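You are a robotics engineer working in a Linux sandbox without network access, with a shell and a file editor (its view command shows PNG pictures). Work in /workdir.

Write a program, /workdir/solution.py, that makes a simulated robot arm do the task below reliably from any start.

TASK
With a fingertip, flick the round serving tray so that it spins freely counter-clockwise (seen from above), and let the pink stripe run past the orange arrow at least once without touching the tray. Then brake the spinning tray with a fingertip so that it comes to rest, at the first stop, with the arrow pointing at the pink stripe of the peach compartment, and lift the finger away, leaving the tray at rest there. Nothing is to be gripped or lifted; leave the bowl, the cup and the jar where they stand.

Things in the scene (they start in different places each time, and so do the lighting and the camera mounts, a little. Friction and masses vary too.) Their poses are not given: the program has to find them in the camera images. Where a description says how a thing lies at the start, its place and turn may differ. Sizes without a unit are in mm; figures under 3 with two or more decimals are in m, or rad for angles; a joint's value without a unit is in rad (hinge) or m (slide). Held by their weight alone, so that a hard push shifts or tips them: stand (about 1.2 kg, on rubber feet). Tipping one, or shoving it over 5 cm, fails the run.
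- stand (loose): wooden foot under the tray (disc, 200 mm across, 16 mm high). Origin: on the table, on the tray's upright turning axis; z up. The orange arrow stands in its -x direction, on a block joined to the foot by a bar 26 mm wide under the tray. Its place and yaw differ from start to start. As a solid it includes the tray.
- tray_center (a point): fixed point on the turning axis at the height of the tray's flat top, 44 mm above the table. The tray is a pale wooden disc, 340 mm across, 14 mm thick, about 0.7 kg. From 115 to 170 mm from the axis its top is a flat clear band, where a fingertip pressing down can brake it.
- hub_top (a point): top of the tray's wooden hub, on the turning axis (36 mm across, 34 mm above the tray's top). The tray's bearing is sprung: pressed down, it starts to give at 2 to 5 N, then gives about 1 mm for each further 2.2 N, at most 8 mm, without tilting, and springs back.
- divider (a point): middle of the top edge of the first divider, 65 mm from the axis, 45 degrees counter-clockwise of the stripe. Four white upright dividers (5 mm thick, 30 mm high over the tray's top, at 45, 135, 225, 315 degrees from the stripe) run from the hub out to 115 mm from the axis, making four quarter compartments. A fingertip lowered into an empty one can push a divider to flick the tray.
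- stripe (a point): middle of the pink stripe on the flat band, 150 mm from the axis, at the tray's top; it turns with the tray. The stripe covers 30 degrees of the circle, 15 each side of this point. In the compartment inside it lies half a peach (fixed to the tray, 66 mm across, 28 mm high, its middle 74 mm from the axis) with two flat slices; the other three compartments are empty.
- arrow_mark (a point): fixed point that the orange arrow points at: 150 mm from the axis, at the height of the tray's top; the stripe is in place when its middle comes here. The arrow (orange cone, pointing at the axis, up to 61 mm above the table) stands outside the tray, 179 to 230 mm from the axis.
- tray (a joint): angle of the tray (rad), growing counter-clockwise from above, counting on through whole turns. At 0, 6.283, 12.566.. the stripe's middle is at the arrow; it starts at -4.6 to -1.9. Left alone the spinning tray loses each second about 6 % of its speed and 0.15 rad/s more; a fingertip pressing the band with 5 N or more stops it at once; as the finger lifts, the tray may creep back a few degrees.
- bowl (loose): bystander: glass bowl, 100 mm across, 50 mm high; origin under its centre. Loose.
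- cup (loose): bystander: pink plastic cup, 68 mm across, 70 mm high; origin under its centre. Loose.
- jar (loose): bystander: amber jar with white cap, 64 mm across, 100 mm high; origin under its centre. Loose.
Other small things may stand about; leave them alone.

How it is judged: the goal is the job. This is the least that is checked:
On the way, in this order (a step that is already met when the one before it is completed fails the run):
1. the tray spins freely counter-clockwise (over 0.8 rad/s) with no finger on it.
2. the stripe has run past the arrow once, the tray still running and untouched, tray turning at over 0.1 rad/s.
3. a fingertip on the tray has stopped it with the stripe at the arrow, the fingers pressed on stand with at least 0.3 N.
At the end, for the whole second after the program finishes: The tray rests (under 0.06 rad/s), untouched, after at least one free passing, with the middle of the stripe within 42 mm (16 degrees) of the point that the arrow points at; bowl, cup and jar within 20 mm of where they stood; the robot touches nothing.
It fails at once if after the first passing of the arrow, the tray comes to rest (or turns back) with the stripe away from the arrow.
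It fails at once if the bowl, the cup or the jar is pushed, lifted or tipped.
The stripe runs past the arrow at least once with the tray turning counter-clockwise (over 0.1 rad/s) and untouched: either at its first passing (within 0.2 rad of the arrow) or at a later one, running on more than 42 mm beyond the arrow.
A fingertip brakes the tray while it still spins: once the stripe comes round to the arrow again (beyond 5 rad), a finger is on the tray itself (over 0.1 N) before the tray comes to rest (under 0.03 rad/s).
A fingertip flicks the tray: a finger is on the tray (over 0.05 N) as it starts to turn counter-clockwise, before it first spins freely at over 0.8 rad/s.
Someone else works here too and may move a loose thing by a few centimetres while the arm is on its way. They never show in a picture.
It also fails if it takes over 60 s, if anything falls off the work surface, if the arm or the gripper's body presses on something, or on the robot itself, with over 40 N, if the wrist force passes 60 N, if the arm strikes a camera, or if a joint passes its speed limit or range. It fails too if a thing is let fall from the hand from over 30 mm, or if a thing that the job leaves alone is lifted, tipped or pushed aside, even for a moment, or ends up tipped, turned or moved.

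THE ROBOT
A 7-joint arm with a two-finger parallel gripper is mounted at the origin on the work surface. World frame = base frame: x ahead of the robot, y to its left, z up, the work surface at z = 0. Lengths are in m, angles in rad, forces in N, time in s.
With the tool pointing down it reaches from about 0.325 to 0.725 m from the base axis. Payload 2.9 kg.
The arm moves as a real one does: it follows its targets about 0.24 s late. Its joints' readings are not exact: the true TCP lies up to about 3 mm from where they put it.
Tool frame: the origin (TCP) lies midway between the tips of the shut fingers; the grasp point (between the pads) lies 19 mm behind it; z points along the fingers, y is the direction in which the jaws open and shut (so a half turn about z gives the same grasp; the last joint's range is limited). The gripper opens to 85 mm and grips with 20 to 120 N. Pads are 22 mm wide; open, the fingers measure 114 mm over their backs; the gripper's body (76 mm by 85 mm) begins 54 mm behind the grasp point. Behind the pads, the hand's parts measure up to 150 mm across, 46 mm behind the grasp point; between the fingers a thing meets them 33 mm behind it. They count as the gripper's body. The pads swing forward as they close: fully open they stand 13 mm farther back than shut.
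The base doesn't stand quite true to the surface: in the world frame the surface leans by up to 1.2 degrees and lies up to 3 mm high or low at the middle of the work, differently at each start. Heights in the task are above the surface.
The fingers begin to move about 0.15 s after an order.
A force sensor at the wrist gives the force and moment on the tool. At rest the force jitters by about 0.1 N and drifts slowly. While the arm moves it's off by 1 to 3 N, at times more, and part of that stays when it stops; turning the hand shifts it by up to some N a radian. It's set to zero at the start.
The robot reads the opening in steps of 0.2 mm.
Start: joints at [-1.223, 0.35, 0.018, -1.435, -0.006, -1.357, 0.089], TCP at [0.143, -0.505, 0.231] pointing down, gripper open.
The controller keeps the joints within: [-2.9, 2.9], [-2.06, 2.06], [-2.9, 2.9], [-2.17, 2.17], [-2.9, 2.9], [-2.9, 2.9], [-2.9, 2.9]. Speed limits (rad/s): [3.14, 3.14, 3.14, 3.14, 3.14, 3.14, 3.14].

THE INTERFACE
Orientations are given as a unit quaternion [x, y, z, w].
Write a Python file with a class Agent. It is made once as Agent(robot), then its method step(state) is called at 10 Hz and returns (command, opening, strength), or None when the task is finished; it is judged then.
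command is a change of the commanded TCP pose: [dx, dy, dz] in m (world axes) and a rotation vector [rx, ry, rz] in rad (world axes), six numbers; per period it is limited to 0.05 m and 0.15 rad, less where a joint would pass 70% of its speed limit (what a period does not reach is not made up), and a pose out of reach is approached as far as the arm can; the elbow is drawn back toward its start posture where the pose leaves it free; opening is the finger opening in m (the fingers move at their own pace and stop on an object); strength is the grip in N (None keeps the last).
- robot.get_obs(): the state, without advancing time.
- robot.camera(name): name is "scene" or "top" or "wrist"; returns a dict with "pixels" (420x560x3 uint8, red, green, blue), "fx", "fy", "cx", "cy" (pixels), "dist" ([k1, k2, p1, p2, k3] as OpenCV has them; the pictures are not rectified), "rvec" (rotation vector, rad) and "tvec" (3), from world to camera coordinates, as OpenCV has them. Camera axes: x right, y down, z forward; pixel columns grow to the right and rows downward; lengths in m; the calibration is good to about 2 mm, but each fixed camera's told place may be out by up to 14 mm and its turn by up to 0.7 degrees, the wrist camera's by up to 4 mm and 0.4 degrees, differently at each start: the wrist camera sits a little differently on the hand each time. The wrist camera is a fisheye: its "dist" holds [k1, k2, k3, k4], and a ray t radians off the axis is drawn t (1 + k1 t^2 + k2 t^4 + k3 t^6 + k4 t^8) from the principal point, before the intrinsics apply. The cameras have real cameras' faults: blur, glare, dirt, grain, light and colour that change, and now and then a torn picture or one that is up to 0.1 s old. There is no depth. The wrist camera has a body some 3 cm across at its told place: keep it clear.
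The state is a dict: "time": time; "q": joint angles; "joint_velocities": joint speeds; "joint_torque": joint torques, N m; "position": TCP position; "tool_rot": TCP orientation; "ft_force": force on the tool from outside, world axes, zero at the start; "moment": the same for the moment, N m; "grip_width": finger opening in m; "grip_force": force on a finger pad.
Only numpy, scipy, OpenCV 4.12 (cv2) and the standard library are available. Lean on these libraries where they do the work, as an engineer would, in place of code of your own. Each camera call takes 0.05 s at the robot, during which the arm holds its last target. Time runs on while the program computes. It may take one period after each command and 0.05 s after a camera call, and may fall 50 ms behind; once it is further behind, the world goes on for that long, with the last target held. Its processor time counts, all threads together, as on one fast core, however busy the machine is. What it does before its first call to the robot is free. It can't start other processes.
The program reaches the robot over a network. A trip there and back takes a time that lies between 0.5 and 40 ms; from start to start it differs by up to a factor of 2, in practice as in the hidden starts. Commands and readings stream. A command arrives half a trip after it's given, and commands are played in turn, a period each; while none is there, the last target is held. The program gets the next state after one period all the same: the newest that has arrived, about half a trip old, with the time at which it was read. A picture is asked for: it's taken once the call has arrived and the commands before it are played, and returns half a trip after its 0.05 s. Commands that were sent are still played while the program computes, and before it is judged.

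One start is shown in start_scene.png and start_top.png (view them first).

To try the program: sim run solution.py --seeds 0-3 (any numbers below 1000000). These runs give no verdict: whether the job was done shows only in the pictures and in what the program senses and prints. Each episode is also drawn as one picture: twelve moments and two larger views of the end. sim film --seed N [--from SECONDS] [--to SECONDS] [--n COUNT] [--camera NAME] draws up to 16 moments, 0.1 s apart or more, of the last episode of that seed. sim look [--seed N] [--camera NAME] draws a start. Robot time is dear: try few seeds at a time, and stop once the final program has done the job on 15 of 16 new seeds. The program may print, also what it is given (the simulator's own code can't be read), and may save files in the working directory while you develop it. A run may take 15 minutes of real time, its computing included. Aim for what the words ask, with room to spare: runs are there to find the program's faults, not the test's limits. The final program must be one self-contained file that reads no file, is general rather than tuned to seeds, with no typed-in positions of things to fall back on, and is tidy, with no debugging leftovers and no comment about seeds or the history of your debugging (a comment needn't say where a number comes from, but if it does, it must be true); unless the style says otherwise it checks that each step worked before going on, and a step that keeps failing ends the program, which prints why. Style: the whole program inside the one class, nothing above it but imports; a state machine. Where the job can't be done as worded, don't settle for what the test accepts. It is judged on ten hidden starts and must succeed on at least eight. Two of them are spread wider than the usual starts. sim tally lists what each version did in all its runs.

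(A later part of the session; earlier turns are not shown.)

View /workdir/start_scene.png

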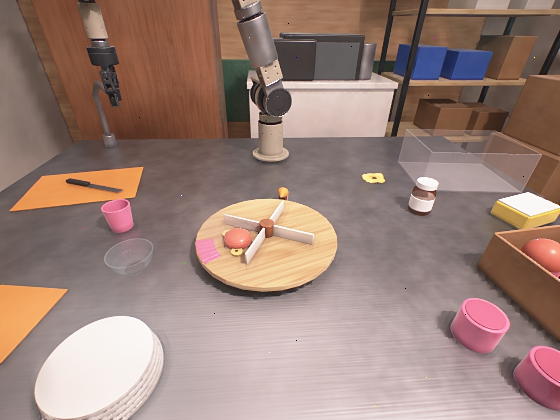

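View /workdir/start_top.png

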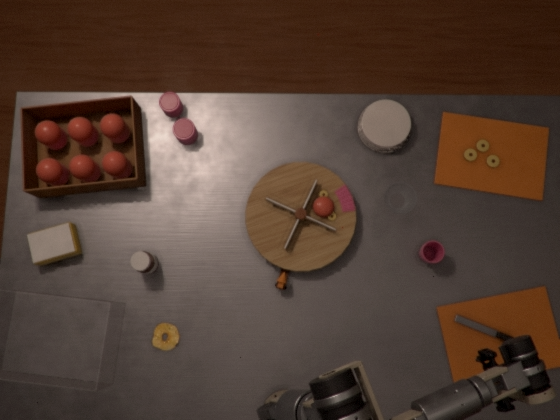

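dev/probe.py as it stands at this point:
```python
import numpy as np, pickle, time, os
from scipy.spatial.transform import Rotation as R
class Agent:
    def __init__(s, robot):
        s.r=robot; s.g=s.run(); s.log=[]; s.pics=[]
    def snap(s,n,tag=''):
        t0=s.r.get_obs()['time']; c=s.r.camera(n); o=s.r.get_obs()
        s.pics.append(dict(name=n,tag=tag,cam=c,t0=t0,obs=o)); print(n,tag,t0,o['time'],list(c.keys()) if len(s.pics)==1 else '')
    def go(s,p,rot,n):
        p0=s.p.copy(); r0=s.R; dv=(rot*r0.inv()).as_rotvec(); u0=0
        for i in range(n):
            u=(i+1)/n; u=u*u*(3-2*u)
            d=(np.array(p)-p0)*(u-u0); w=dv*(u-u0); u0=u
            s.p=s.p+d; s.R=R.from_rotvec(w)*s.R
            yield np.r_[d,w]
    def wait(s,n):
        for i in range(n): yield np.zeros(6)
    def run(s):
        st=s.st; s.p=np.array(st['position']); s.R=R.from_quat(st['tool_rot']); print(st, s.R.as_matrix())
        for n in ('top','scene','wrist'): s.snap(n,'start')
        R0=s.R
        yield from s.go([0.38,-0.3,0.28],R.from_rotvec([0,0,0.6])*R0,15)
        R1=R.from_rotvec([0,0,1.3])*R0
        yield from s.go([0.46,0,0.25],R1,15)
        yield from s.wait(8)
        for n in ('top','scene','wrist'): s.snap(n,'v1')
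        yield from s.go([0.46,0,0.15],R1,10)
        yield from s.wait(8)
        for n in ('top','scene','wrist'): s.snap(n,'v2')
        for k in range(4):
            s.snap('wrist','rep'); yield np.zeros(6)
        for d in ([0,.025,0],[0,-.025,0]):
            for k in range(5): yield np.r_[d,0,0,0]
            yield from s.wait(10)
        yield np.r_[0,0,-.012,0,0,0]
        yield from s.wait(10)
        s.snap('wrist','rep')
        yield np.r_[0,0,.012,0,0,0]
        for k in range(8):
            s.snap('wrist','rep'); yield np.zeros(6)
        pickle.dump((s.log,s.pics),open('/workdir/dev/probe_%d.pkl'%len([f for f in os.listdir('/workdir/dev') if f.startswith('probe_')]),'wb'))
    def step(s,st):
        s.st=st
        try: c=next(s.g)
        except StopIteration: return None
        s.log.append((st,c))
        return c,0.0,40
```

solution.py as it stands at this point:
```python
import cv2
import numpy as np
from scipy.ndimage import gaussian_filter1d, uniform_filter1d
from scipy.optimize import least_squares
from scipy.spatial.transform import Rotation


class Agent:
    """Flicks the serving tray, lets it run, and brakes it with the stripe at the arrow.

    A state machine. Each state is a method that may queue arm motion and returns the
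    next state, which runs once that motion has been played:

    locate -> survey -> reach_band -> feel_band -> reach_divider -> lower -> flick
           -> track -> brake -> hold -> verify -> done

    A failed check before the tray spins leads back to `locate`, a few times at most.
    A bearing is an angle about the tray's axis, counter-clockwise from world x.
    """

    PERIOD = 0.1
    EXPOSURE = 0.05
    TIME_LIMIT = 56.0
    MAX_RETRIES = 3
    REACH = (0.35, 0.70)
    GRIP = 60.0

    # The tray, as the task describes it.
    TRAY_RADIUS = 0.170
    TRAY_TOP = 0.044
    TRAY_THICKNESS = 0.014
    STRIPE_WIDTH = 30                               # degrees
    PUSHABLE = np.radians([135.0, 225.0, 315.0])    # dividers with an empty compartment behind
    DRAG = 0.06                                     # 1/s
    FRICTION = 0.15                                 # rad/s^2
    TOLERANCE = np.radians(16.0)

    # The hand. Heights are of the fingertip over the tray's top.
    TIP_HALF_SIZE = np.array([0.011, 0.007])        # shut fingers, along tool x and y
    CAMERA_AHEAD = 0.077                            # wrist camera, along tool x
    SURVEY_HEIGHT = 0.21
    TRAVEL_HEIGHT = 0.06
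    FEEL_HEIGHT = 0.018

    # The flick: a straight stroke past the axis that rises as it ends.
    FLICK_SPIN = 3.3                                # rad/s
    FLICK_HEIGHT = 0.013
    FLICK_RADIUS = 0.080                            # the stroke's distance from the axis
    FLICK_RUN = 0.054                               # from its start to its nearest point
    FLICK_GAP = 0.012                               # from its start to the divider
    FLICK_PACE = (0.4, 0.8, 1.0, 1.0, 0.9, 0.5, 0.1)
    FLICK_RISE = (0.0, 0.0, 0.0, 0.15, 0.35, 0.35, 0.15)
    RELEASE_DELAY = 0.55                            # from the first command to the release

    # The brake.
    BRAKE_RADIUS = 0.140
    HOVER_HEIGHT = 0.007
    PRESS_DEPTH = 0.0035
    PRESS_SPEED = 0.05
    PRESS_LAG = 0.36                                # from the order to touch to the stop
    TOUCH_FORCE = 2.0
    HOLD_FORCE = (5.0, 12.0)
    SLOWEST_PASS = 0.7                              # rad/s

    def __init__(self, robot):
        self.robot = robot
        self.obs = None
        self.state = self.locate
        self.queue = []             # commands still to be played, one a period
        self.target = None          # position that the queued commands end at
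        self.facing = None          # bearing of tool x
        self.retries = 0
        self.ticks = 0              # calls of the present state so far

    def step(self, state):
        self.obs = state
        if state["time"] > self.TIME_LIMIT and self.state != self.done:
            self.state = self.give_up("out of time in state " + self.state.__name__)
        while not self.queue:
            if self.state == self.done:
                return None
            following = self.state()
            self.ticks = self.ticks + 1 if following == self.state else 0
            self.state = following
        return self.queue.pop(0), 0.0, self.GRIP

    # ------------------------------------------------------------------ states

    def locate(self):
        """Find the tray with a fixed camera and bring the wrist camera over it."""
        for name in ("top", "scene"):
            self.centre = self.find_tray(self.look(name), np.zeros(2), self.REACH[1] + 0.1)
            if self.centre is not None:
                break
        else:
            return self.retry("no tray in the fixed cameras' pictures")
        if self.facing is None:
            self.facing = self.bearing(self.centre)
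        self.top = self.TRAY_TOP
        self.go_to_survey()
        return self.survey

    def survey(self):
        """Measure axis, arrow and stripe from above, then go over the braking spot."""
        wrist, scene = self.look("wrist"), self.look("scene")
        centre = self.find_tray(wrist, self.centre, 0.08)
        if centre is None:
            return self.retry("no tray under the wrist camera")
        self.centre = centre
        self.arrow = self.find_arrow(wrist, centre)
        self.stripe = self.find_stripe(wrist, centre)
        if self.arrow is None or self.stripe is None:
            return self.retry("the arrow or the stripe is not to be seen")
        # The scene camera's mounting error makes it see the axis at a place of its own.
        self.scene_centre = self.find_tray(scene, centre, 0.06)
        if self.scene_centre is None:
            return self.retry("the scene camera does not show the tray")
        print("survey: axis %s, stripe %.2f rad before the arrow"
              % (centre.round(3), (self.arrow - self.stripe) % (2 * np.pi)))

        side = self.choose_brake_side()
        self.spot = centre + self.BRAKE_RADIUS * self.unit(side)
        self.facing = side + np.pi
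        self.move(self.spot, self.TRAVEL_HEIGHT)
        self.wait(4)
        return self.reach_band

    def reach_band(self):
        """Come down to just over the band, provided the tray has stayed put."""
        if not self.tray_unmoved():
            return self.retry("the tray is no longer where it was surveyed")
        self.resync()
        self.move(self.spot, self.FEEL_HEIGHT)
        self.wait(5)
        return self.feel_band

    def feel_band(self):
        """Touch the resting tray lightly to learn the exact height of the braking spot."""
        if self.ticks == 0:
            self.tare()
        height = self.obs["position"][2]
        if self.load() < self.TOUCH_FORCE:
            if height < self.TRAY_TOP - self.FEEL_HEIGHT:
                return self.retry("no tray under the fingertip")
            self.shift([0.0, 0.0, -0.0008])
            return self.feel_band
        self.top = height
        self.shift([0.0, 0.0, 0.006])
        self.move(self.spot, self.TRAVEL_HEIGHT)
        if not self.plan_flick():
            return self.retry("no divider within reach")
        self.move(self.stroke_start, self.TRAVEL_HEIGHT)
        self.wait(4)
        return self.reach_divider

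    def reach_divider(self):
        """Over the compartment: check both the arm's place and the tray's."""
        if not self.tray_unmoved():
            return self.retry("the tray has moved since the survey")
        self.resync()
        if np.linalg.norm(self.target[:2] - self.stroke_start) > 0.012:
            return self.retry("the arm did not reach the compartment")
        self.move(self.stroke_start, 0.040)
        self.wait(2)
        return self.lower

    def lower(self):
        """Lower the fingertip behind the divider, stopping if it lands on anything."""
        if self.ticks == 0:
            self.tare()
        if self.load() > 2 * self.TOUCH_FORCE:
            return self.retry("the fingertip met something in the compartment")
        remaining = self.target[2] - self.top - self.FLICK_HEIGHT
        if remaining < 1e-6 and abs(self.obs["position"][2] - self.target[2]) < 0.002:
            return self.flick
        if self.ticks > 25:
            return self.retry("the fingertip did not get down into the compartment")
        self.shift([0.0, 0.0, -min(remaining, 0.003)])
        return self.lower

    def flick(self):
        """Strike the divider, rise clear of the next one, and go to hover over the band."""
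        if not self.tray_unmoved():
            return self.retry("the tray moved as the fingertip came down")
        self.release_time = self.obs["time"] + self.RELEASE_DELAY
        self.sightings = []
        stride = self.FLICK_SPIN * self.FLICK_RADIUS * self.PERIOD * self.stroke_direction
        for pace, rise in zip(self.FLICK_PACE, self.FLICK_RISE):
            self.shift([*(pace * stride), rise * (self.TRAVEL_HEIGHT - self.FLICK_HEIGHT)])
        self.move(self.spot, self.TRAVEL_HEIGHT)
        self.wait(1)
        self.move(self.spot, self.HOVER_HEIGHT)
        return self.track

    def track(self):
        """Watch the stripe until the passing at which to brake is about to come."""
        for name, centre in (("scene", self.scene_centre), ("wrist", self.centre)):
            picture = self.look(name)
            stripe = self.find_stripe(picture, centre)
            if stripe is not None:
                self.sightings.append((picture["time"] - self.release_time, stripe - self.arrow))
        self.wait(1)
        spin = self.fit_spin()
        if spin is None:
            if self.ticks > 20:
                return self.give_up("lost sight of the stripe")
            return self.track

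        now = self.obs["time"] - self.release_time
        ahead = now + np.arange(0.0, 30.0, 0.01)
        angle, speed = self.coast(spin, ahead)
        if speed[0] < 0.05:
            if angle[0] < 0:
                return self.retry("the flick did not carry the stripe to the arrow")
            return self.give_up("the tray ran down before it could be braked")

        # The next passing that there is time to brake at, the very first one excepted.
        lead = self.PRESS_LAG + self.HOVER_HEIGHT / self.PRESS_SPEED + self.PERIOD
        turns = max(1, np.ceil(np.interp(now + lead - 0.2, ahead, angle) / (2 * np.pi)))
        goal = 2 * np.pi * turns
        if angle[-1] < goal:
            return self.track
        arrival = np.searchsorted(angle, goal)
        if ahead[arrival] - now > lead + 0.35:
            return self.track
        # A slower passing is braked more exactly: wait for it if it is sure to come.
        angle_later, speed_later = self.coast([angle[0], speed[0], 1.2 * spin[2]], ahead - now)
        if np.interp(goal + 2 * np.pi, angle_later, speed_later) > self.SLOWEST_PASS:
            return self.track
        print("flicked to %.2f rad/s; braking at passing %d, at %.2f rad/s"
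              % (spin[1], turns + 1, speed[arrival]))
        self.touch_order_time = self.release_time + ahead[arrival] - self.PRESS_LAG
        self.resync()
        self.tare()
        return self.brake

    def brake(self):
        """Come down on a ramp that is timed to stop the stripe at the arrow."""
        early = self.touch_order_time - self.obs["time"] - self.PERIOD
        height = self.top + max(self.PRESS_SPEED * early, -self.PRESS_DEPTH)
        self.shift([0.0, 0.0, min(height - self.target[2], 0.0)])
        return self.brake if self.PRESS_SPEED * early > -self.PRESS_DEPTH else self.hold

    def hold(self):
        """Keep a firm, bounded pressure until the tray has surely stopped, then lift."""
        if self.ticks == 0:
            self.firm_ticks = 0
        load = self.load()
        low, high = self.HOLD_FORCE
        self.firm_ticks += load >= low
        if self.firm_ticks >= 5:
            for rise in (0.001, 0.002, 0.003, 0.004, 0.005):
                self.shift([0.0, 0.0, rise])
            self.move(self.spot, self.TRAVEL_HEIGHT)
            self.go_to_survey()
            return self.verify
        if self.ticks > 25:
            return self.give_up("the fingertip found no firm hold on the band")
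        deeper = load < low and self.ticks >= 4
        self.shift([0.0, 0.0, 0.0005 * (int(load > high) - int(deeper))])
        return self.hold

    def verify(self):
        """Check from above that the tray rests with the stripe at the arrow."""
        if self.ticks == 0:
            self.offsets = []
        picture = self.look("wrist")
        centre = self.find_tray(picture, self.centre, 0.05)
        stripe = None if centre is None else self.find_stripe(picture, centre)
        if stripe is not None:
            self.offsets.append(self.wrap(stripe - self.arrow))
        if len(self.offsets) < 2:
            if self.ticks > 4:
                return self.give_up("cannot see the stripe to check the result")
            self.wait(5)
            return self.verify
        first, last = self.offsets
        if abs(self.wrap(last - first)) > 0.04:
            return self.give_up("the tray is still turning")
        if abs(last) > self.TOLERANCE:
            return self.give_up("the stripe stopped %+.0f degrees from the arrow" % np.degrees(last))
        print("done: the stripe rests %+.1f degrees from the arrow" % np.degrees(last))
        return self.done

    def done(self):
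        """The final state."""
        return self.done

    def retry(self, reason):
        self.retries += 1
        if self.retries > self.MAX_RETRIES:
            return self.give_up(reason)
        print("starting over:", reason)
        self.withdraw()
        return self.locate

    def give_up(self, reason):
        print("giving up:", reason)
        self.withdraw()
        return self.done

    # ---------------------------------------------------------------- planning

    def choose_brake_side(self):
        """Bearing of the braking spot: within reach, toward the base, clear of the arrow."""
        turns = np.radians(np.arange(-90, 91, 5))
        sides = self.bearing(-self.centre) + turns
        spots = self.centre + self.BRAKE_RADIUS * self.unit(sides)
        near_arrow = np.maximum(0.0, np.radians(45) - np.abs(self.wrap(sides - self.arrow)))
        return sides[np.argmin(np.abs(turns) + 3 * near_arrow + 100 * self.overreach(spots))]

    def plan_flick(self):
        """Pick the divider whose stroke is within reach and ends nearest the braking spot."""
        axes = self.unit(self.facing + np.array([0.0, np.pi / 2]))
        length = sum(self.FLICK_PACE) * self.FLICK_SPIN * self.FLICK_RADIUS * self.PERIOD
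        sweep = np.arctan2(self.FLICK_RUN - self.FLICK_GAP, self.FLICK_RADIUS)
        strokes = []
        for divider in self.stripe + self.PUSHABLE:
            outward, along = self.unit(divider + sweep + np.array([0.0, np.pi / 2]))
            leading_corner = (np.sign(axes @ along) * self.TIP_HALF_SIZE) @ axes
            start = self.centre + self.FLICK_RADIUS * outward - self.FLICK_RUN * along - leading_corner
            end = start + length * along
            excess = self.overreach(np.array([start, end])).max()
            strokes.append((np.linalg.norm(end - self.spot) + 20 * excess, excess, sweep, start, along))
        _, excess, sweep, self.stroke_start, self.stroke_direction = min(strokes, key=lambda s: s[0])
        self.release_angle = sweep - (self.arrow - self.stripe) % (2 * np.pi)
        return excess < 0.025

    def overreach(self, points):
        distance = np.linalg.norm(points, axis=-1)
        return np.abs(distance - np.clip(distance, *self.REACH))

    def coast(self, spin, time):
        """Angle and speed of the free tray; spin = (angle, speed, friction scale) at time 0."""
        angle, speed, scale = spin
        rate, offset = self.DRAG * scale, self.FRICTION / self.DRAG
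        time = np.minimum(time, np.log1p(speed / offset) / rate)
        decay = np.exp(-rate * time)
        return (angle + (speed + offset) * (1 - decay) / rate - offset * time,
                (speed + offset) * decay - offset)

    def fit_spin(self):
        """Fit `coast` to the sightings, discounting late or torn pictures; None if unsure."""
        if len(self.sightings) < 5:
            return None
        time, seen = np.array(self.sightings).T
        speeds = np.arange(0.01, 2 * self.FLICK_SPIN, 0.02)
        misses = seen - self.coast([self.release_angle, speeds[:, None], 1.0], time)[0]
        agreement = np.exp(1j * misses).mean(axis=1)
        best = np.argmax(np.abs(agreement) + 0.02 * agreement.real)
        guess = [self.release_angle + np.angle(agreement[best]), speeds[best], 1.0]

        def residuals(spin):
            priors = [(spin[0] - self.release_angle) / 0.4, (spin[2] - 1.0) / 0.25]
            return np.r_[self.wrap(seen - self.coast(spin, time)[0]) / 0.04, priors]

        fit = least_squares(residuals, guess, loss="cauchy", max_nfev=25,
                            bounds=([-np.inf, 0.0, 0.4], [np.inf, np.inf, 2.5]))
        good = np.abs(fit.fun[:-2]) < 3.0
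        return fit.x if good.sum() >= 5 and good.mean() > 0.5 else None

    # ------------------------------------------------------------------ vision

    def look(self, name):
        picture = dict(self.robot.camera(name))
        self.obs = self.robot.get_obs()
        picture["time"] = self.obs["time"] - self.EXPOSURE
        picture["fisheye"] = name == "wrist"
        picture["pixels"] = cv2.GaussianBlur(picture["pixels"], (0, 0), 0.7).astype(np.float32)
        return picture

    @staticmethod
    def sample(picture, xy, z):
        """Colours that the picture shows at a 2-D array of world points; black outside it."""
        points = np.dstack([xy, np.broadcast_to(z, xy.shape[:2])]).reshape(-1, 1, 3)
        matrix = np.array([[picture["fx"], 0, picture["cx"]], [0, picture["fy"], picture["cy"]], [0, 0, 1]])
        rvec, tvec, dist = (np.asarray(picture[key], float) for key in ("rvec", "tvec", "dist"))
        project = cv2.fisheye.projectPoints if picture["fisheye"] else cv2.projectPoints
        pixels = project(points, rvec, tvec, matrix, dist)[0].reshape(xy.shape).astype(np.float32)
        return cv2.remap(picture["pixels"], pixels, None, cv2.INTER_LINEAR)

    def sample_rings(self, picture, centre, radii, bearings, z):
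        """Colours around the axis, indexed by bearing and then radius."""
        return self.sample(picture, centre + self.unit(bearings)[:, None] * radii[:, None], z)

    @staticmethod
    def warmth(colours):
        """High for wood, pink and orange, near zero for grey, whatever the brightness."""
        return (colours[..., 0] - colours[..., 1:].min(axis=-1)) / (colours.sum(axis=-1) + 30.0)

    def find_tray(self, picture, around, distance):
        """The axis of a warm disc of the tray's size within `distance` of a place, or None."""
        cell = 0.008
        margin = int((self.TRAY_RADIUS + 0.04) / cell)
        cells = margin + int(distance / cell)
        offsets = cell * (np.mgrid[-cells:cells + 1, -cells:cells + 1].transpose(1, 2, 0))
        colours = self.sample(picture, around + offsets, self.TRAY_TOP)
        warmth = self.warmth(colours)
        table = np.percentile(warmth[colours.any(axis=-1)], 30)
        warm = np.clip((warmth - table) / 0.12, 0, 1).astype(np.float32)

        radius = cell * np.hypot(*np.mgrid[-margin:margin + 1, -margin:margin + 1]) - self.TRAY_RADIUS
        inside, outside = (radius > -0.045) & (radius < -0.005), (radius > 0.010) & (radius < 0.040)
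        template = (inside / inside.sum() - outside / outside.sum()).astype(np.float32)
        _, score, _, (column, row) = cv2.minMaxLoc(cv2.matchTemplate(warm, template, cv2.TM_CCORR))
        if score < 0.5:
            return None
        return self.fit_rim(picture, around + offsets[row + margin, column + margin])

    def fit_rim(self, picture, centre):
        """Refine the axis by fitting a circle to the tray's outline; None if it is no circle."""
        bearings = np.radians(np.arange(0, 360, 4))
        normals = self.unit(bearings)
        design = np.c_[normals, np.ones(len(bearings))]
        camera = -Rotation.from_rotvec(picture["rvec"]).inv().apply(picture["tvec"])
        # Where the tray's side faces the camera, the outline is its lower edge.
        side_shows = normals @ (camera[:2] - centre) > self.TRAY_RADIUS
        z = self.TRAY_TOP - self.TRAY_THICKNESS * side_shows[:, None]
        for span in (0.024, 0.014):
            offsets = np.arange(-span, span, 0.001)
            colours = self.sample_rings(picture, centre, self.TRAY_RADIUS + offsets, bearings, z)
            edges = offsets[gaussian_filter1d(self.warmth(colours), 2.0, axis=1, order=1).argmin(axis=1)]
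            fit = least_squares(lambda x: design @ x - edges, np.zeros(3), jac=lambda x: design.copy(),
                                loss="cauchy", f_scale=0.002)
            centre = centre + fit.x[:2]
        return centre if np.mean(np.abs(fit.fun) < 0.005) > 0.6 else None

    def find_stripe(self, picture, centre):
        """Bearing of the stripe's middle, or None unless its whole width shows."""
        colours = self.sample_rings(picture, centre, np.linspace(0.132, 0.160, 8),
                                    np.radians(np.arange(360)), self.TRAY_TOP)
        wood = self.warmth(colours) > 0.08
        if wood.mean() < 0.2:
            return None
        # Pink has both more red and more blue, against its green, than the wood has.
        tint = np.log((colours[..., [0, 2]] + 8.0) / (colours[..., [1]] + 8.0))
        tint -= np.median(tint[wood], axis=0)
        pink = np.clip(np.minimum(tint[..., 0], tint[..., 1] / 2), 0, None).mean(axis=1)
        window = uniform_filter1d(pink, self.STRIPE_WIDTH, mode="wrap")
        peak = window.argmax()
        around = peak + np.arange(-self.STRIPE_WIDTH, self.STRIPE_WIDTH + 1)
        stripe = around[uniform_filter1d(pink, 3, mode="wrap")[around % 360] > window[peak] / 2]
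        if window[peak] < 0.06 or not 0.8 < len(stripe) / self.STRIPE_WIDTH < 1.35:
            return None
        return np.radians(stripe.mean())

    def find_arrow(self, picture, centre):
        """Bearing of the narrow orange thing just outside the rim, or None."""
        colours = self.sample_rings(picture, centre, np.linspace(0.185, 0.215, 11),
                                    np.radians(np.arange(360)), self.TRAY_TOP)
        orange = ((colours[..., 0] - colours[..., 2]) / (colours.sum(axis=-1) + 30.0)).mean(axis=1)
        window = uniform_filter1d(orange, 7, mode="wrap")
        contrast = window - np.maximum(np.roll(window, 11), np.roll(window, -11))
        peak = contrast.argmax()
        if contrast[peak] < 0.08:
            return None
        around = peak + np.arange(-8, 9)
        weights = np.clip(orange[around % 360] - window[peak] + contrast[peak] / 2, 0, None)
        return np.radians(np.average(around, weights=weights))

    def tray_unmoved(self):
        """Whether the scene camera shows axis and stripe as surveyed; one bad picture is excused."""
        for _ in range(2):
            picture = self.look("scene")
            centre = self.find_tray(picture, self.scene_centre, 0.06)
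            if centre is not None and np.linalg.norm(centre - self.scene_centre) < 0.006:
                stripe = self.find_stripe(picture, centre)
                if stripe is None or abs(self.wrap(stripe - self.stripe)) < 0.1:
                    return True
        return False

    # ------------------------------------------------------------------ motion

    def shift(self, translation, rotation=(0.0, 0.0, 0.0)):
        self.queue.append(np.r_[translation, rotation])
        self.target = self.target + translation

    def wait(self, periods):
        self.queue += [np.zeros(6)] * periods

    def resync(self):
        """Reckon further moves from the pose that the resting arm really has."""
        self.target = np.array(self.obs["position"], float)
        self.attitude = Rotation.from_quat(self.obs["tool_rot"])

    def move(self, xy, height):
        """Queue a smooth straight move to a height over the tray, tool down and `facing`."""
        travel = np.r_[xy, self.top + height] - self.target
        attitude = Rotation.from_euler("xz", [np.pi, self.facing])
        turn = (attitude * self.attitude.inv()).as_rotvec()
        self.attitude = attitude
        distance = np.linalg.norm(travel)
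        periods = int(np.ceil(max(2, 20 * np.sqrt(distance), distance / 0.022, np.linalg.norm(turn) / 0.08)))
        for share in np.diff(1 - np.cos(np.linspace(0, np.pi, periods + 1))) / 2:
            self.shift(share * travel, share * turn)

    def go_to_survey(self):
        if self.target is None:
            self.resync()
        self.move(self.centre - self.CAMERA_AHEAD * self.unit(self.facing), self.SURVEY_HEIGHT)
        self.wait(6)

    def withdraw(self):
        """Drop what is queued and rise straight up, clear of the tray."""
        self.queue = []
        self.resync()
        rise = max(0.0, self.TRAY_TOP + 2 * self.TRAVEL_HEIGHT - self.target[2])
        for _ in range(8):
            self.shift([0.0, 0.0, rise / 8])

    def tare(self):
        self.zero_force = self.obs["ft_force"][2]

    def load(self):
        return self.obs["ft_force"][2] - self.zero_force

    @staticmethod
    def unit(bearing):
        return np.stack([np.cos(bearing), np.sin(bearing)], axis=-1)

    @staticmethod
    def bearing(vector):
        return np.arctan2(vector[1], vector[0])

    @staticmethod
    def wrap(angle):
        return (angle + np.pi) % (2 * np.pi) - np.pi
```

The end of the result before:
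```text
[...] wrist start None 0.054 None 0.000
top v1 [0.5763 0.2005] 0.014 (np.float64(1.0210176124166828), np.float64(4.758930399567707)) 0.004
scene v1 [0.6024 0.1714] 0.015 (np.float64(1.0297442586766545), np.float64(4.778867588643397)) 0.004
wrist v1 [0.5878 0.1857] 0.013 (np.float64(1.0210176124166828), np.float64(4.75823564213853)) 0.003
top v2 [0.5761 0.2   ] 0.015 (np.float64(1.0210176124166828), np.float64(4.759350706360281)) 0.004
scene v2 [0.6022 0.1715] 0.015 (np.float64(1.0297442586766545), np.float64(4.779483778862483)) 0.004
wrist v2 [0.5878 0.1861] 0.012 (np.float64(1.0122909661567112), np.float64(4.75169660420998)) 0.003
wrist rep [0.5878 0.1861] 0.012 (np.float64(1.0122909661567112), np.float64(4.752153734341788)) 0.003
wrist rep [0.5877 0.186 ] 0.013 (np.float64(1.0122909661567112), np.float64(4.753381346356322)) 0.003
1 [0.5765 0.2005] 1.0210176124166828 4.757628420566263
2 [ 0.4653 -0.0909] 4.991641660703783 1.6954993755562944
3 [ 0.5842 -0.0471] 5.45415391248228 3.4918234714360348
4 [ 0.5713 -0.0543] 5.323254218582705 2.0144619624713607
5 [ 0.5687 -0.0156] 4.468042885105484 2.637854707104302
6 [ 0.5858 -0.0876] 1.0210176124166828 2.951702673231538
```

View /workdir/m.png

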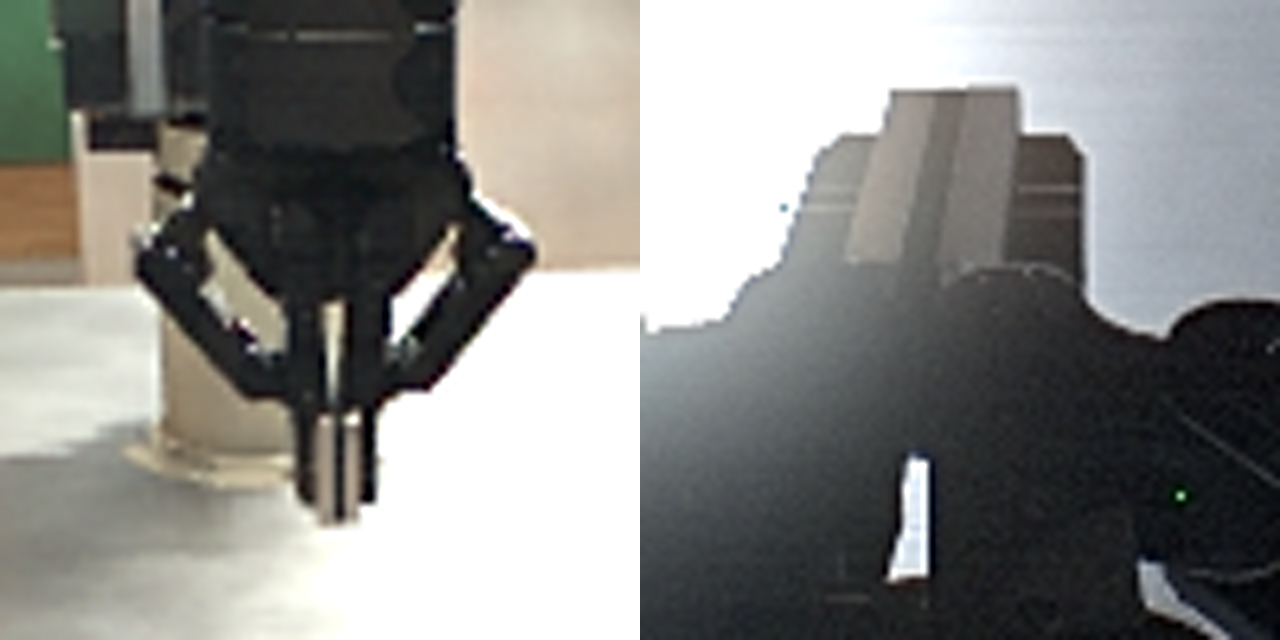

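```bash
cd /workdir; sed -i 's/np.array(\[0.011, 0.007\])        # shut fingers, along tool x and y/np.array([0.011, 0.013])        # shut fingers, along tool x and y/' solution.py
cat > dev/wrap.txt <<'E'


import pickle, os, time as _t
_Base = Agent
class Agent(_Base):
    def __init__(s, r):
        super().__init__(r); s.L=[]; s.P=[]
    def look(s, name):
        raw = s.robot.camera(name)
        class Rb:
            def camera(q, n): return raw
            get_obs = staticmethod(s.robot.get_obs)
        keep = s.robot; s.robot = Rb(); p = super().look(name); s.robot = keep
        s.P.append(dict(name=name, state=s.state.__name__, cam=raw, obs=s.obs, time=p['time']))
        return p
    def step(s, st):
        out = super().step(st)
        s.L.append((st, s.state.__name__, None if out is None else out[0], None if s.target is None else s.target.copy()))
        if out is None:
            n = len([f for f in os.listdir('/workdir/dev') if f.startswith('run_')])
            d = {k: v for k, v in s.__dict__.items() if k not in ('robot', 'state')}
            pickle.dump(d, open('/workdir/dev/run_%02d.pkl' % n, 'wb')); print('saved', n)
        return out
E
cat > dev/go.sh <<'E'
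cd /workdir; cat solution.py dev/wrap.txt > dev/logged.py; sim run dev/logged.py --seeds $1
E
cat > dev/s.py <<'E'
import sys,pickle,numpy as np
sys.path.insert(0,'.')
from solution import Agent
np.set_printoptions(precision=1,suppress=True,linewidth=170)
d=pickle.load(open('dev/run_%02d.pkl'%int(sys.argv[1]),'rb'))
a=Agent(None);a.__dict__.update(d)
print('top',a.top,'release',a.release_time,a.release_angle,'order',d.get('touch_order_time'))
for st,n,c,t in a.L:
    if n in('survey','verify','done','reach_band') and len(sys.argv)<3: continue
    p=st['position']-np.r_[a.centre,a.top]
    print('%.2f %-13s'%(st['time'],n),p*1000,'r%.0f'%(1000*np.hypot(*p[:2])),None if c is None else c[:3]*1000,st['ft_force'])
s=a.fit_spin();print('%.3f %.3f %.3f'%tuple(s))
for t,x in a.sightings: print('%.2f %.3f'%(t,a.wrap(x-a.coast(s,t)[0])),end=' | ')
E
bash dev/go.sh 1; python3 dev/s.py 0
```

```text
seed 1: ran (23.05 s, 0.26 s of it while the program computed)
  peaks (forces smoothed over 0.04 s; joint_speed as a share of its limit): {'wrist_N': 6.68, 'joint_speed': 0.44}
  printed:
    survey: axis [0.585 0.184], stripe 3.76 rad before the arrow
    flicked to 2.90 rad/s; braking at passing 2, at 1.49 rad/s
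    done: the stripe rests -4.3 degrees from the arrow
    saved 0
seed 1 drawn, picture: /workdir/pics/film_2_1.png
1 run
top 0.043593499613872835 release 13.333300000000001 -3.2740231596302096 order 17.3867
5.93 feel_band     [-132.4  -40.1   66. ] r138 [-0.  -0.2 -4.4] [ 0.1  1.5 -0.1]
6.12 feel_band     [-133.8  -37.8   64. ] r139 [ -0.1  -0.6 -11.6] [-0.2  2.5 -0.1]
6.22 feel_band     [-133.5  -39.6   62.9] r139 [ -0.1  -0.8 -14.3] [-0.   1.7  0.8]
6.32 feel_band     [-133.6  -40.4   58.9] r140 [ -0.1  -0.6 -11.6] [-0.2  1.6  0.1]
6.42 feel_band     [-133.6  -41.2   50.9] r140 [-0.  -0.2 -4.4] [0.2 1.9 0.8]
6.52 feel_band     [-133.8  -42.1   40.2] r140 [0. 0. 0.] [0.1 1.1 0.1]
6.62 feel_band     [-134.1  -42.9   30.2] r141 [0. 0. 0.] [ 0.   1.8 -0.7]
6.72 feel_band     [-134.2  -43.4   23.5] r141 [0. 0. 0.] [-0.4  0.7  0.1]
6.82 feel_band     [-134.2  -43.6   20. ] r141 [0. 0. 0.] [ 0.2  1.6 -0.6]
6.92 feel_band     [-134.1  -43.7   18.4] r141 [0. 0. 0.] [-0.   1.7 -0.1]
7.02 feel_band     [-134.4  -43.8   17.5] r141 [ 0.   0.  -0.8] [0.3 1.5 0.1]
7.12 feel_band     [-134.8  -44.1   16.8] r142 [ 0.   0.  -0.8] [0.  1.8 0.3]
7.22 feel_band     [-135.3  -44.3   16.2] r142 [ 0.   0.  -0.8] [0.2 1.6 0. ]
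7.32 feel_band     [-135.7  -44.4   15.5] r143 [ 0.   0.  -0.8] [0.  1.3 0.2]
7.42 feel_band     [-136.   -44.6   14.6] r143 [ 0.   0.  -0.8] [0.1 1.4 0.1]
7.52 feel_band     [-135.9  -44.6   13.9] r143 [ 0.   0.  -0.8] [-0.1  1.4  0.2]
7.62 feel_band     [-135.1  -44.2   13.6] r142 [ 0.   0.  -0.8] [-0.1  1.5 -0.1]
7.72 feel_band     [-134.7  -44.1   13.1] r142 [ 0.   0.  -0.8] [0.2 1.5 0.3]
7.82 feel_band     [-134.5  -44.    12.4] r142 [ 0.   0.  -0.8] [0.  1.5 0.6]
7.92 feel_band     [-134.4  -43.9   11.7] r141 [ 0.   0.  -0.8] [-0.   1.3  0.3]
8.02 feel_band     [-134.3  -43.9   11. ] r141 [ 0.   0.  -0.8] [0.2 1.6 0.4]
8.12 feel_band     [-134.2  -43.9   10.2] r141 [ 0.   0.  -0.8] [0.2 1.5 0.3]
8.22 feel_band     [-134.2  -43.8    9.4] r141 [ 0.   0.  -0.8] [ 0.3  1.7 -0. ]
8.32 feel_band     [-134.2  -43.8    8.6] r141 [ 0.   0.  -0.8] [-0.   1.4  0.2]
8.42 feel_band     [-134.2  -43.8    7.8] r141 [ 0.   0.  -0.8] [0.2 1.5 0.4]
8.52 feel_band     [-134.2  -43.8    7. ] r141 [ 0.   0.  -0.8] [-0.1  1.5  0.2]
8.62 feel_band     [-134.1  -43.8    6.2] r141 [ 0.   0.  -0.8] [0.1 1.7 0. ]
8.72 feel_band     [-134.1  -43.8    5.4] r141 [ 0.   0.  -0.8] [0.  1.5 0.1]
8.82 feel_band     [-134.1  -43.8    4.6] r141 [ 0.   0.  -0.8] [0.1 1.4 0.2]
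8.92 feel_band     [-134.1  -43.8    3.8] r141 [ 0.   0.  -0.8] [-0.2  1.6  0.1]
9.02 feel_band     [-134.1  -43.8    3. ] r141 [ 0.   0.  -0.8] [ 0.   1.4 -0.1]
9.12 feel_band     [-134.1  -43.8    2.2] r141 [ 0.   0.  -0.8] [0.1 1.4 0.2]
9.22 feel_band     [-134.1  -43.8    1.5] r141 [ 0.   0.  -0.8] [0.1 1.4 0.7]
9.32 feel_band     [-134.2  -43.9    0.7] r141 [ 0.   0.  -0.8] [-0.5  1.5  1.2]
9.42 reach_divider [-134.3  -43.9    0. ] r141 [0. 0. 6.] [-1.2  1.4  2.1]
9.52 reach_divider [-134.3  -44.    -0.7] r141 [ 0.  -0.   5.2] [-1.8  1.   3.2]
9.62 reach_divider [-134.3  -44.    -0.7] r141 [ 0.  -0.  13.7] [-2.1  0.9  3.6]
9.72 reach_divider [-134.1  -43.9    0.1] r141 [ 0.  -0.  16.9] [-0.7  1.2  2.1]
9.82 reach_divider [-134.2  -43.8    4.8] r141 [ 0.  -0.  13.7] [0.7 1.4 0.1]
9.92 reach_divider [-134.1  -43.8   15.4] r141 [ 0.  -0.   5.2] [-0.1  1.7 -0.5]
10.02 reach_divider [-133.5  -43.6   29.1] r140 [2.2 3.7 0. ] [ 0.3  2.  -0.2]
10.12 reach_divider [-133.3  -43.5   41.4] r140 [5.9 9.7 0. ] [0.4 1.1 1. ]
10.22 reach_divider [-133.2  -43.1   49.9] r140 [ 7.2 12.   0. ] [0.4 0.8 1. ]
10.32 reach_divider [-131.6  -40.4   54.5] r138 [5.9 9.7 0. ] [ 0.6  0.8 -0.5]
10.42 reach_divider [-126.7  -34.6   59.5] r131 [2.2 3.7 0. ] [-0.1  1.   0.5]
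10.52 reach_divider [-121.8  -25.4   60.1] r124 [0. 0. 0.] [ 0.6  0.3 -0.2]
10.62 reach_divider [-117.5  -15.6   59.6] r119 [0. 0. 0.] [ 0.8  2.  -0.4]
10.72 reach_divider [-114.2  -10.1   59.1] r115 [0. 0. 0.] [0.1 1.4 0.3]
10.82 reach_divider [-112.5   -7.3   58.8] r113 [0. 0. 0.] [-0.   1.9  0.1]
10.92 lower         [-111.6   -5.9   58.6] r112 [ 0.3  0.5 -4.6] [0.4 1.7 0.2]
11.10 lower         [-111.1   -4.5   58.5] r111 [ 0.6  1.1 -9.3] [0.2 1.5 0.2]
11.20 lower         [-111.3   -4.1   57.7] r111 [ 0.3  0.5 -4.6] [0.1 1.5 0.4]
11.30 lower         [-110.2   -3.    55.1] r110 [0. 0. 0.] [-0.1  1.8  0.4]
11.40 lower         [-107.8   -1.9   50.9] r108 [0. 0. 0.] [ 0.9  1.5 -0.2]
11.50 lower         [-108.2   -2.2   45.9] r108 [ 0.  0. -3.] [ 0.1  1.3 -0.3]
11.60 lower         [-108.6   -2.5   43. ] r109 [ 0.  0. -3.] [-0.2  1.6 -0. ]
11.70 lower         [-108.7   -2.8   41. ] r109 [ 0.  0. -3.] [-0.   1.4 -0.2]
11.80 lower         [-108.8   -3.    38.7] r109 [ 0.  0. -3.] [0.2 1.7 0.1]
11.90 lower         [-109.1   -3.    35.9] r109 [ 0.  0. -3.] [0.1 1.7 0.6]
12.00 lower         [-109.3   -2.8   33. ] r109 [ 0.  0. -3.] [ 0.6  1.1 -0.1]
12.10 lower         [-109.4   -2.8   30. ] r109 [ 0.  0. -3.] [ 0.7  1.8 -0.4]
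12.20 lower         [-109.5   -2.7   27. ] r109 [ 0.  0. -3.] [0.2 1.8 0.4]
12.30 lower         [-109.5   -2.7   24. ] r110 [ 0.  0. -3.] [0.4 1.5 0.5]
12.40 lower         [-109.5   -2.7   21. ] r110 [0. 0. 0.] [0.3 1.2 0.5]
12.50 lower         [-109.5   -2.7   18. ] r110 [0. 0. 0.] [-0.1  1.6  0.7]
12.60 lower         [-109.6   -2.7   15.5] r110 [0. 0. 0.] [0.1 1.8 0.3]
12.70 track         [-109.6   -2.7   14.2] r110 [ 7.  -7.9  0. ] [0.  1.6 0.6]
12.88 track         [-109.6   -2.7   13.3] r110 [ 13.9 -15.9   0. ] [0.2 1.6 0.3]
12.98 track         [-109.6   -3.3   12.5] r110 [ 17.4 -19.9   0. ] [0.2 1.8 0.6]
13.08 track         [-106.2   -8.6   11. ] r107 [ 17.4 -19.9   7. ] [-0.8  3.  -0.4]
13.18 track         [-96.1 -18.7  11.3] r98 [ 15.7 -17.9  16.4] [-2.   4.1  0.5]
13.28 track         [-81.8 -34.6  12.7] r89 [ 8.7 -9.9 16.4] [ 0.2  3.  -0.7]
13.38 track         [-66.1 -52.6  18. ] r84 [ 1.7 -2.   7. ] [-0.2  2.4 -1.4]
13.48 track         [-51.1 -71.   28.5] r87 [-5.2  2.7  0. ] [-0.6  0.6 -0.1]
13.58 track         [-39.1 -89.   40.3] r97 [-14.6   7.5   0. ] [-0.3  0.3  0.2]
13.68 track         [-33.6 -99.   48.2] r105 [-21.1  10.9   0. ] [ 1.4 -0.6  0.5]
13.78 track         [-36.4 -92.7  51.2] r100 [-23.4  12.1   0. ] [-2.3  4.2  0.1]
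13.88 track         [-43.5 -85.3  56.4] r96 [-21.1  10.9   0. ] [1.  0.2 0.7]
13.98 track         [-58.5 -78.   58.2] r97 [-14.6   7.5   0. ] [0.5 1.3 0.7]
14.08 track         [-77.  -67.4  59.3] r102 [-5.2  2.7  0. ] [1.2 1.2 0.1]
14.18 track         [-96.3 -56.5  60. ] r112 [0. 0. 0.] [1.9 0.8 1.3]
14.28 track         [-113.9  -44.8   60.2] r122 [ 0.   0.  -5.1] [-0.9  3.2  0.6]
14.38 track         [-123.5  -41.6   60.3] r130 [  0.    0.  -13.2] [-0.5  1.8  0.7]
14.48 track         [-128.4  -40.9   59.2] r135 [  0.    0.  -16.4] [-0.4  1.9 -0.1]
14.58 track         [-130.6  -41.    55.5] r137 [  0.    0.  -13.2] [-0.3  1.9 -0.3]
14.68 track         [-130.7  -41.    48.7] r137 [ 0.   0.  -5.1] [0.4 1.4 0.6]
14.78 track         [-131.6  -41.3   36. ] r138 [0. 0. 0.] [ 0.7  1.1 -0.2]
15.05 track         [-132.7  -41.7   12.3] r139 [0. 0. 0.] [ 0.2  1.6 -0.1]
15.32 track         [-132.8  -41.6    7.8] r139 [0. 0. 0.] [ 0.2  1.7 -0.2]
15.58 track         [-132.9  -41.6    7.1] r139 [0. 0. 0.] [ 0.2  1.3 -0. ]
15.85 track         [-133.   -41.7    6.9] r139 [0. 0. 0.] [0.2 1.5 0.1]
16.12 track         [-133.1  -41.7    6.9] r140 [0. 0. 0.] [ 0.1  1.4 -0. ]
16.38 track         [-133.2  -41.8    6.8] r140 [0. 0. 0.] [0.2 1.4 0. ]
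16.65 brake         [-133.3  -41.8    6.7] r140 [0. 0. 0.] [0.1 1.4 0.1]
16.92 brake         [-133.4  -41.8    6.7] r140 [0. 0. 0.] [0.1 1.4 0.1]
17.02 brake         [-133.4  -41.8    6.7] r140 [0. 0. 0.] [0.1 1.4 0. ]
17.12 brake         [-133.5  -41.9    6.6] r140 [0. 0. 0.] [0.1 1.4 0. ]
17.22 brake         [-133.6  -41.9    6.6] r140 [ 0.   0.  -3.2] [0.  1.5 0. ]
17.32 brake         [-133.6  -41.9    6.5] r140 [ 0.  0. -5.] [0.1 1.4 0.1]
17.42 hold          [-133.7  -41.9    6.1] r140 [ 0.  0. -2.] [-0.2  1.3 -0. ]
17.52 hold          [-132.7  -41.5    4.5] r139 [0. 0. 0.] [0.4 1.5 0. ]
17.62 hold          [-131.6  -41.     2.2] r138 [0. 0. 0.] [ 0.   1.7 -0.1]
17.72 hold          [-131.2  -41.4    0.1] r138 [0. 0. 0.] [0.8 0.7 1.4]
17.82 hold          [-131.3  -41.9   -1.2] r138 [0. 0. 0.] [0.5 1.5 3.1]
17.92 hold          [-131.5  -41.6   -1.9] r138 [ 0.   0.  -0.5] [0.7 1.7 4.4]
18.02 hold          [-131.7  -40.9   -2.3] r138 [ 0.   0.  -0.5] [0.3 1.6 4.9]
18.12 hold          [-131.8  -40.6   -2.8] r138 [0. 0. 0.] [0.5 1.5 5.2]
18.22 hold          [-131.8  -40.9   -3.1] r138 [0. 0. 0.] [0.8 1.4 5.6]
18.32 hold          [-131.8  -40.9   -3.4] r138 [0. 0. 0.] [0.4 1.5 5.7]
18.42 hold          [-131.8  -40.9   -3.5] r138 [0. 0. 0.] [0.2 1.3 5.9]
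-3.236 2.898 1.142
1.48 -0.011 | 1.75 -0.004 | 2.02 0.008 | 2.28 0.017 | 2.55 0.014 | 2.63 -0.024 | 2.82 0.024 | 2.90 -0.007 | 3.08 0.003 | 3.17 -0.021 | 3.35 0.004 | 3.43 -0.005 |
```

View /workdir/pics/film_2_1.png

```bash
cd /workdir; sim film --seed 1 --from 16.9 --to 19.2 --n 12 --camera wrist; sim film --seed 1 --from 12.8 --to 14.0 --n 12 --camera wrist
```

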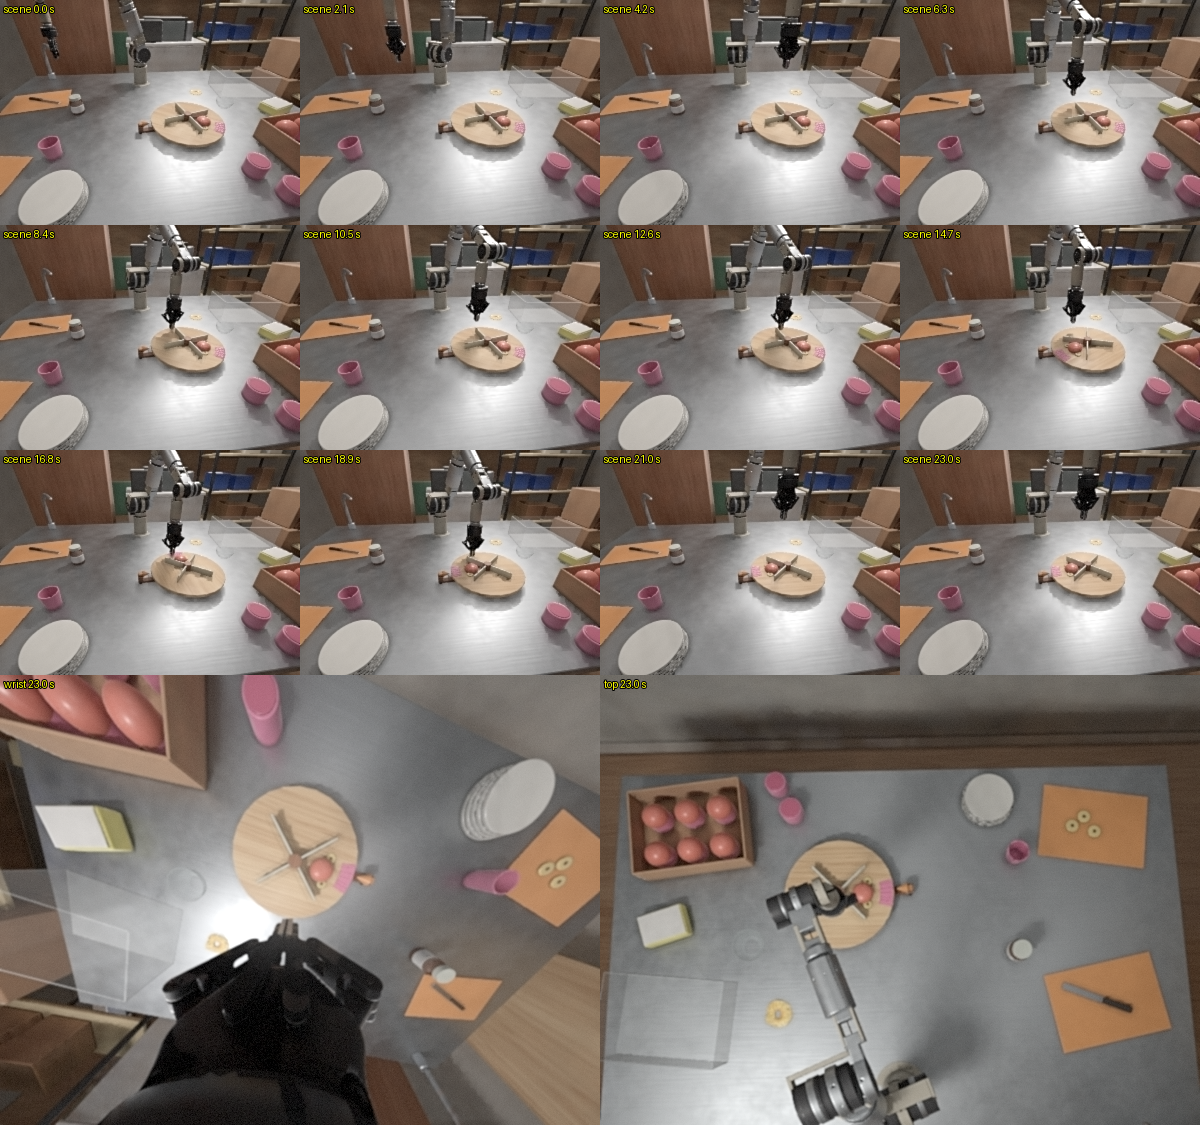

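```text
picture: /workdir/pics/part_0_1.png
picture: /workdir/pics/part_1_1.png
```

View /workdir/pics/part_0_1.png

View /workdir/pics/part_1_1.png

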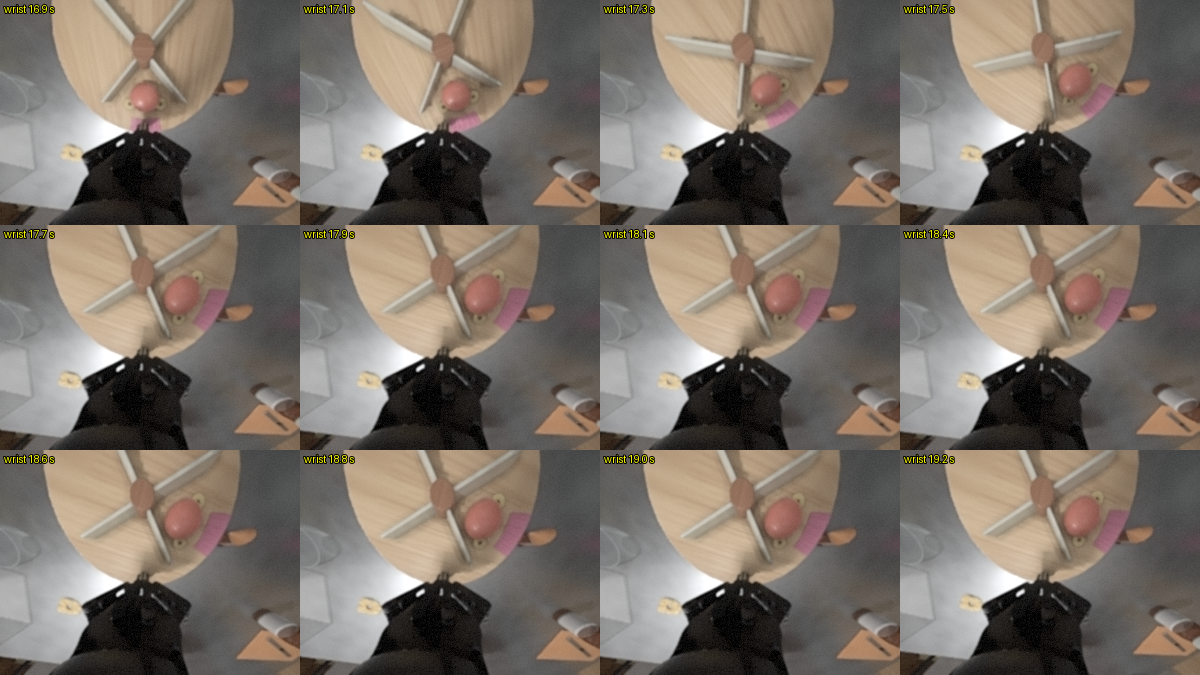

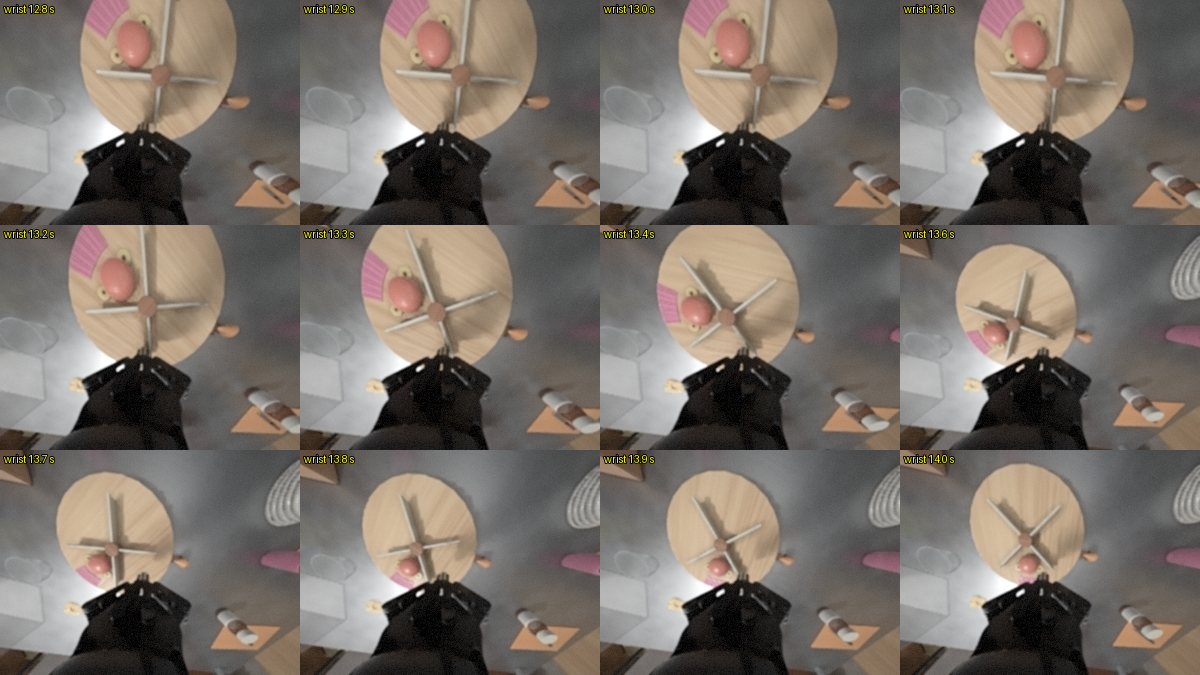

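```bash
cd /workdir; sed -i 's/FLICK_SPIN = 3.3  /FLICK_SPIN = 3.6  /; s/HOVER_HEIGHT = 0.007/HOVER_HEIGHT = 0.009/; s/PRESS_LAG = 0.36/PRESS_LAG = 0.33/' solution.py; bash dev/go.sh 2-6
```

```text
seed 2: ran (25.69 s, 0.25 s of it while the program computed)
  peaks (forces smoothed over 0.04 s; joint_speed as a share of its limit): {'wrist_N': 6.1, 'joint_speed': 0.25}; upsets: ['stand was moved 19 mm at 4.0 s']
  printed:
    survey: axis [ 0.476 -0.122], stripe 2.98 rad before the arrow
    starting over: the tray is no longer where it was surveyed
    survey: axis [ 0.492 -0.131], stripe 2.98 rad before the arrow
    flicked to 3.02 rad/s; braking at passing 2, at 1.93 rad/s
    done: the stripe rests -6.3 degrees from the arrow
    saved 2
seed 3: ran (25.63 s, 0.06 s of it while the program computed)
  peaks (forces smoothed over 0.04 s; joint_speed as a share of its limit): {'wrist_N': 6.03, 'joint_speed': 0.25}; upsets: ['stand was moved 25 mm at 2.5 s']
  printed:
    survey: axis [ 0.566 -0.02 ], stripe 4.36 rad before the arrow
    flicked to 3.43 rad/s; braking at passing 3, at 1.49 rad/s
    done: the stripe rests +7.3 degrees from the arrow
    saved 4
seed 4: ran (20.97 s, 0.2 s of it while the program computed)
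  peaks (forces smoothed over 0.04 s; joint_speed as a share of its limit): {'wrist_N': 6.79, 'joint_speed': 0.28}
  printed:
    survey: axis [ 0.592 -0.061], stripe 2.97 rad before the arrow
    flicked to 3.06 rad/s; braking at passing 2, at 2.00 rad/s
    done: the stripe rests -6.9 degrees from the arrow
    saved 1
seed 5: ran (25.55 s, 0.07 s of it while the program computed)
  peaks (forces smoothed over 0.04 s; joint_speed as a share of its limit): {'wrist_N': 7.04, 'joint_speed': 0.26}
  printed:
    survey: axis [ 0.576 -0.041], stripe 4.47 rad before the arrow
    flicked to 3.81 rad/s; braking at passing 3, at 1.13 rad/s
    done: the stripe rests -0.6 degrees from the arrow
    saved 3
seed 6: ran (11.29 s, 0.21 s of it while the program computed)
  peaks (forces smoothed over 0.04 s; joint_speed as a share of its limit): {'wrist_N': 0.78, 'joint_speed': 0.16}
  printed:
    starting over: the arrow or the stripe is not to be seen
    starting over: the arrow or the stripe is not to be seen
    starting over: no tray under the wrist camera
    giving up: the arrow or the stripe is not to be seen
    saved 5
seed 2 drawn, picture: /workdir/pics/film_7_2.png
seed 3 drawn, picture: /workdir/pics/film_7_3.png
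seed 4 drawn, picture: /workdir/pics/film_7_4.png
seed 5 drawn, picture: /workdir/pics/film_7_5.png
seed 6 drawn, picture: /workdir/pics/film_7_6.png
5 run
```

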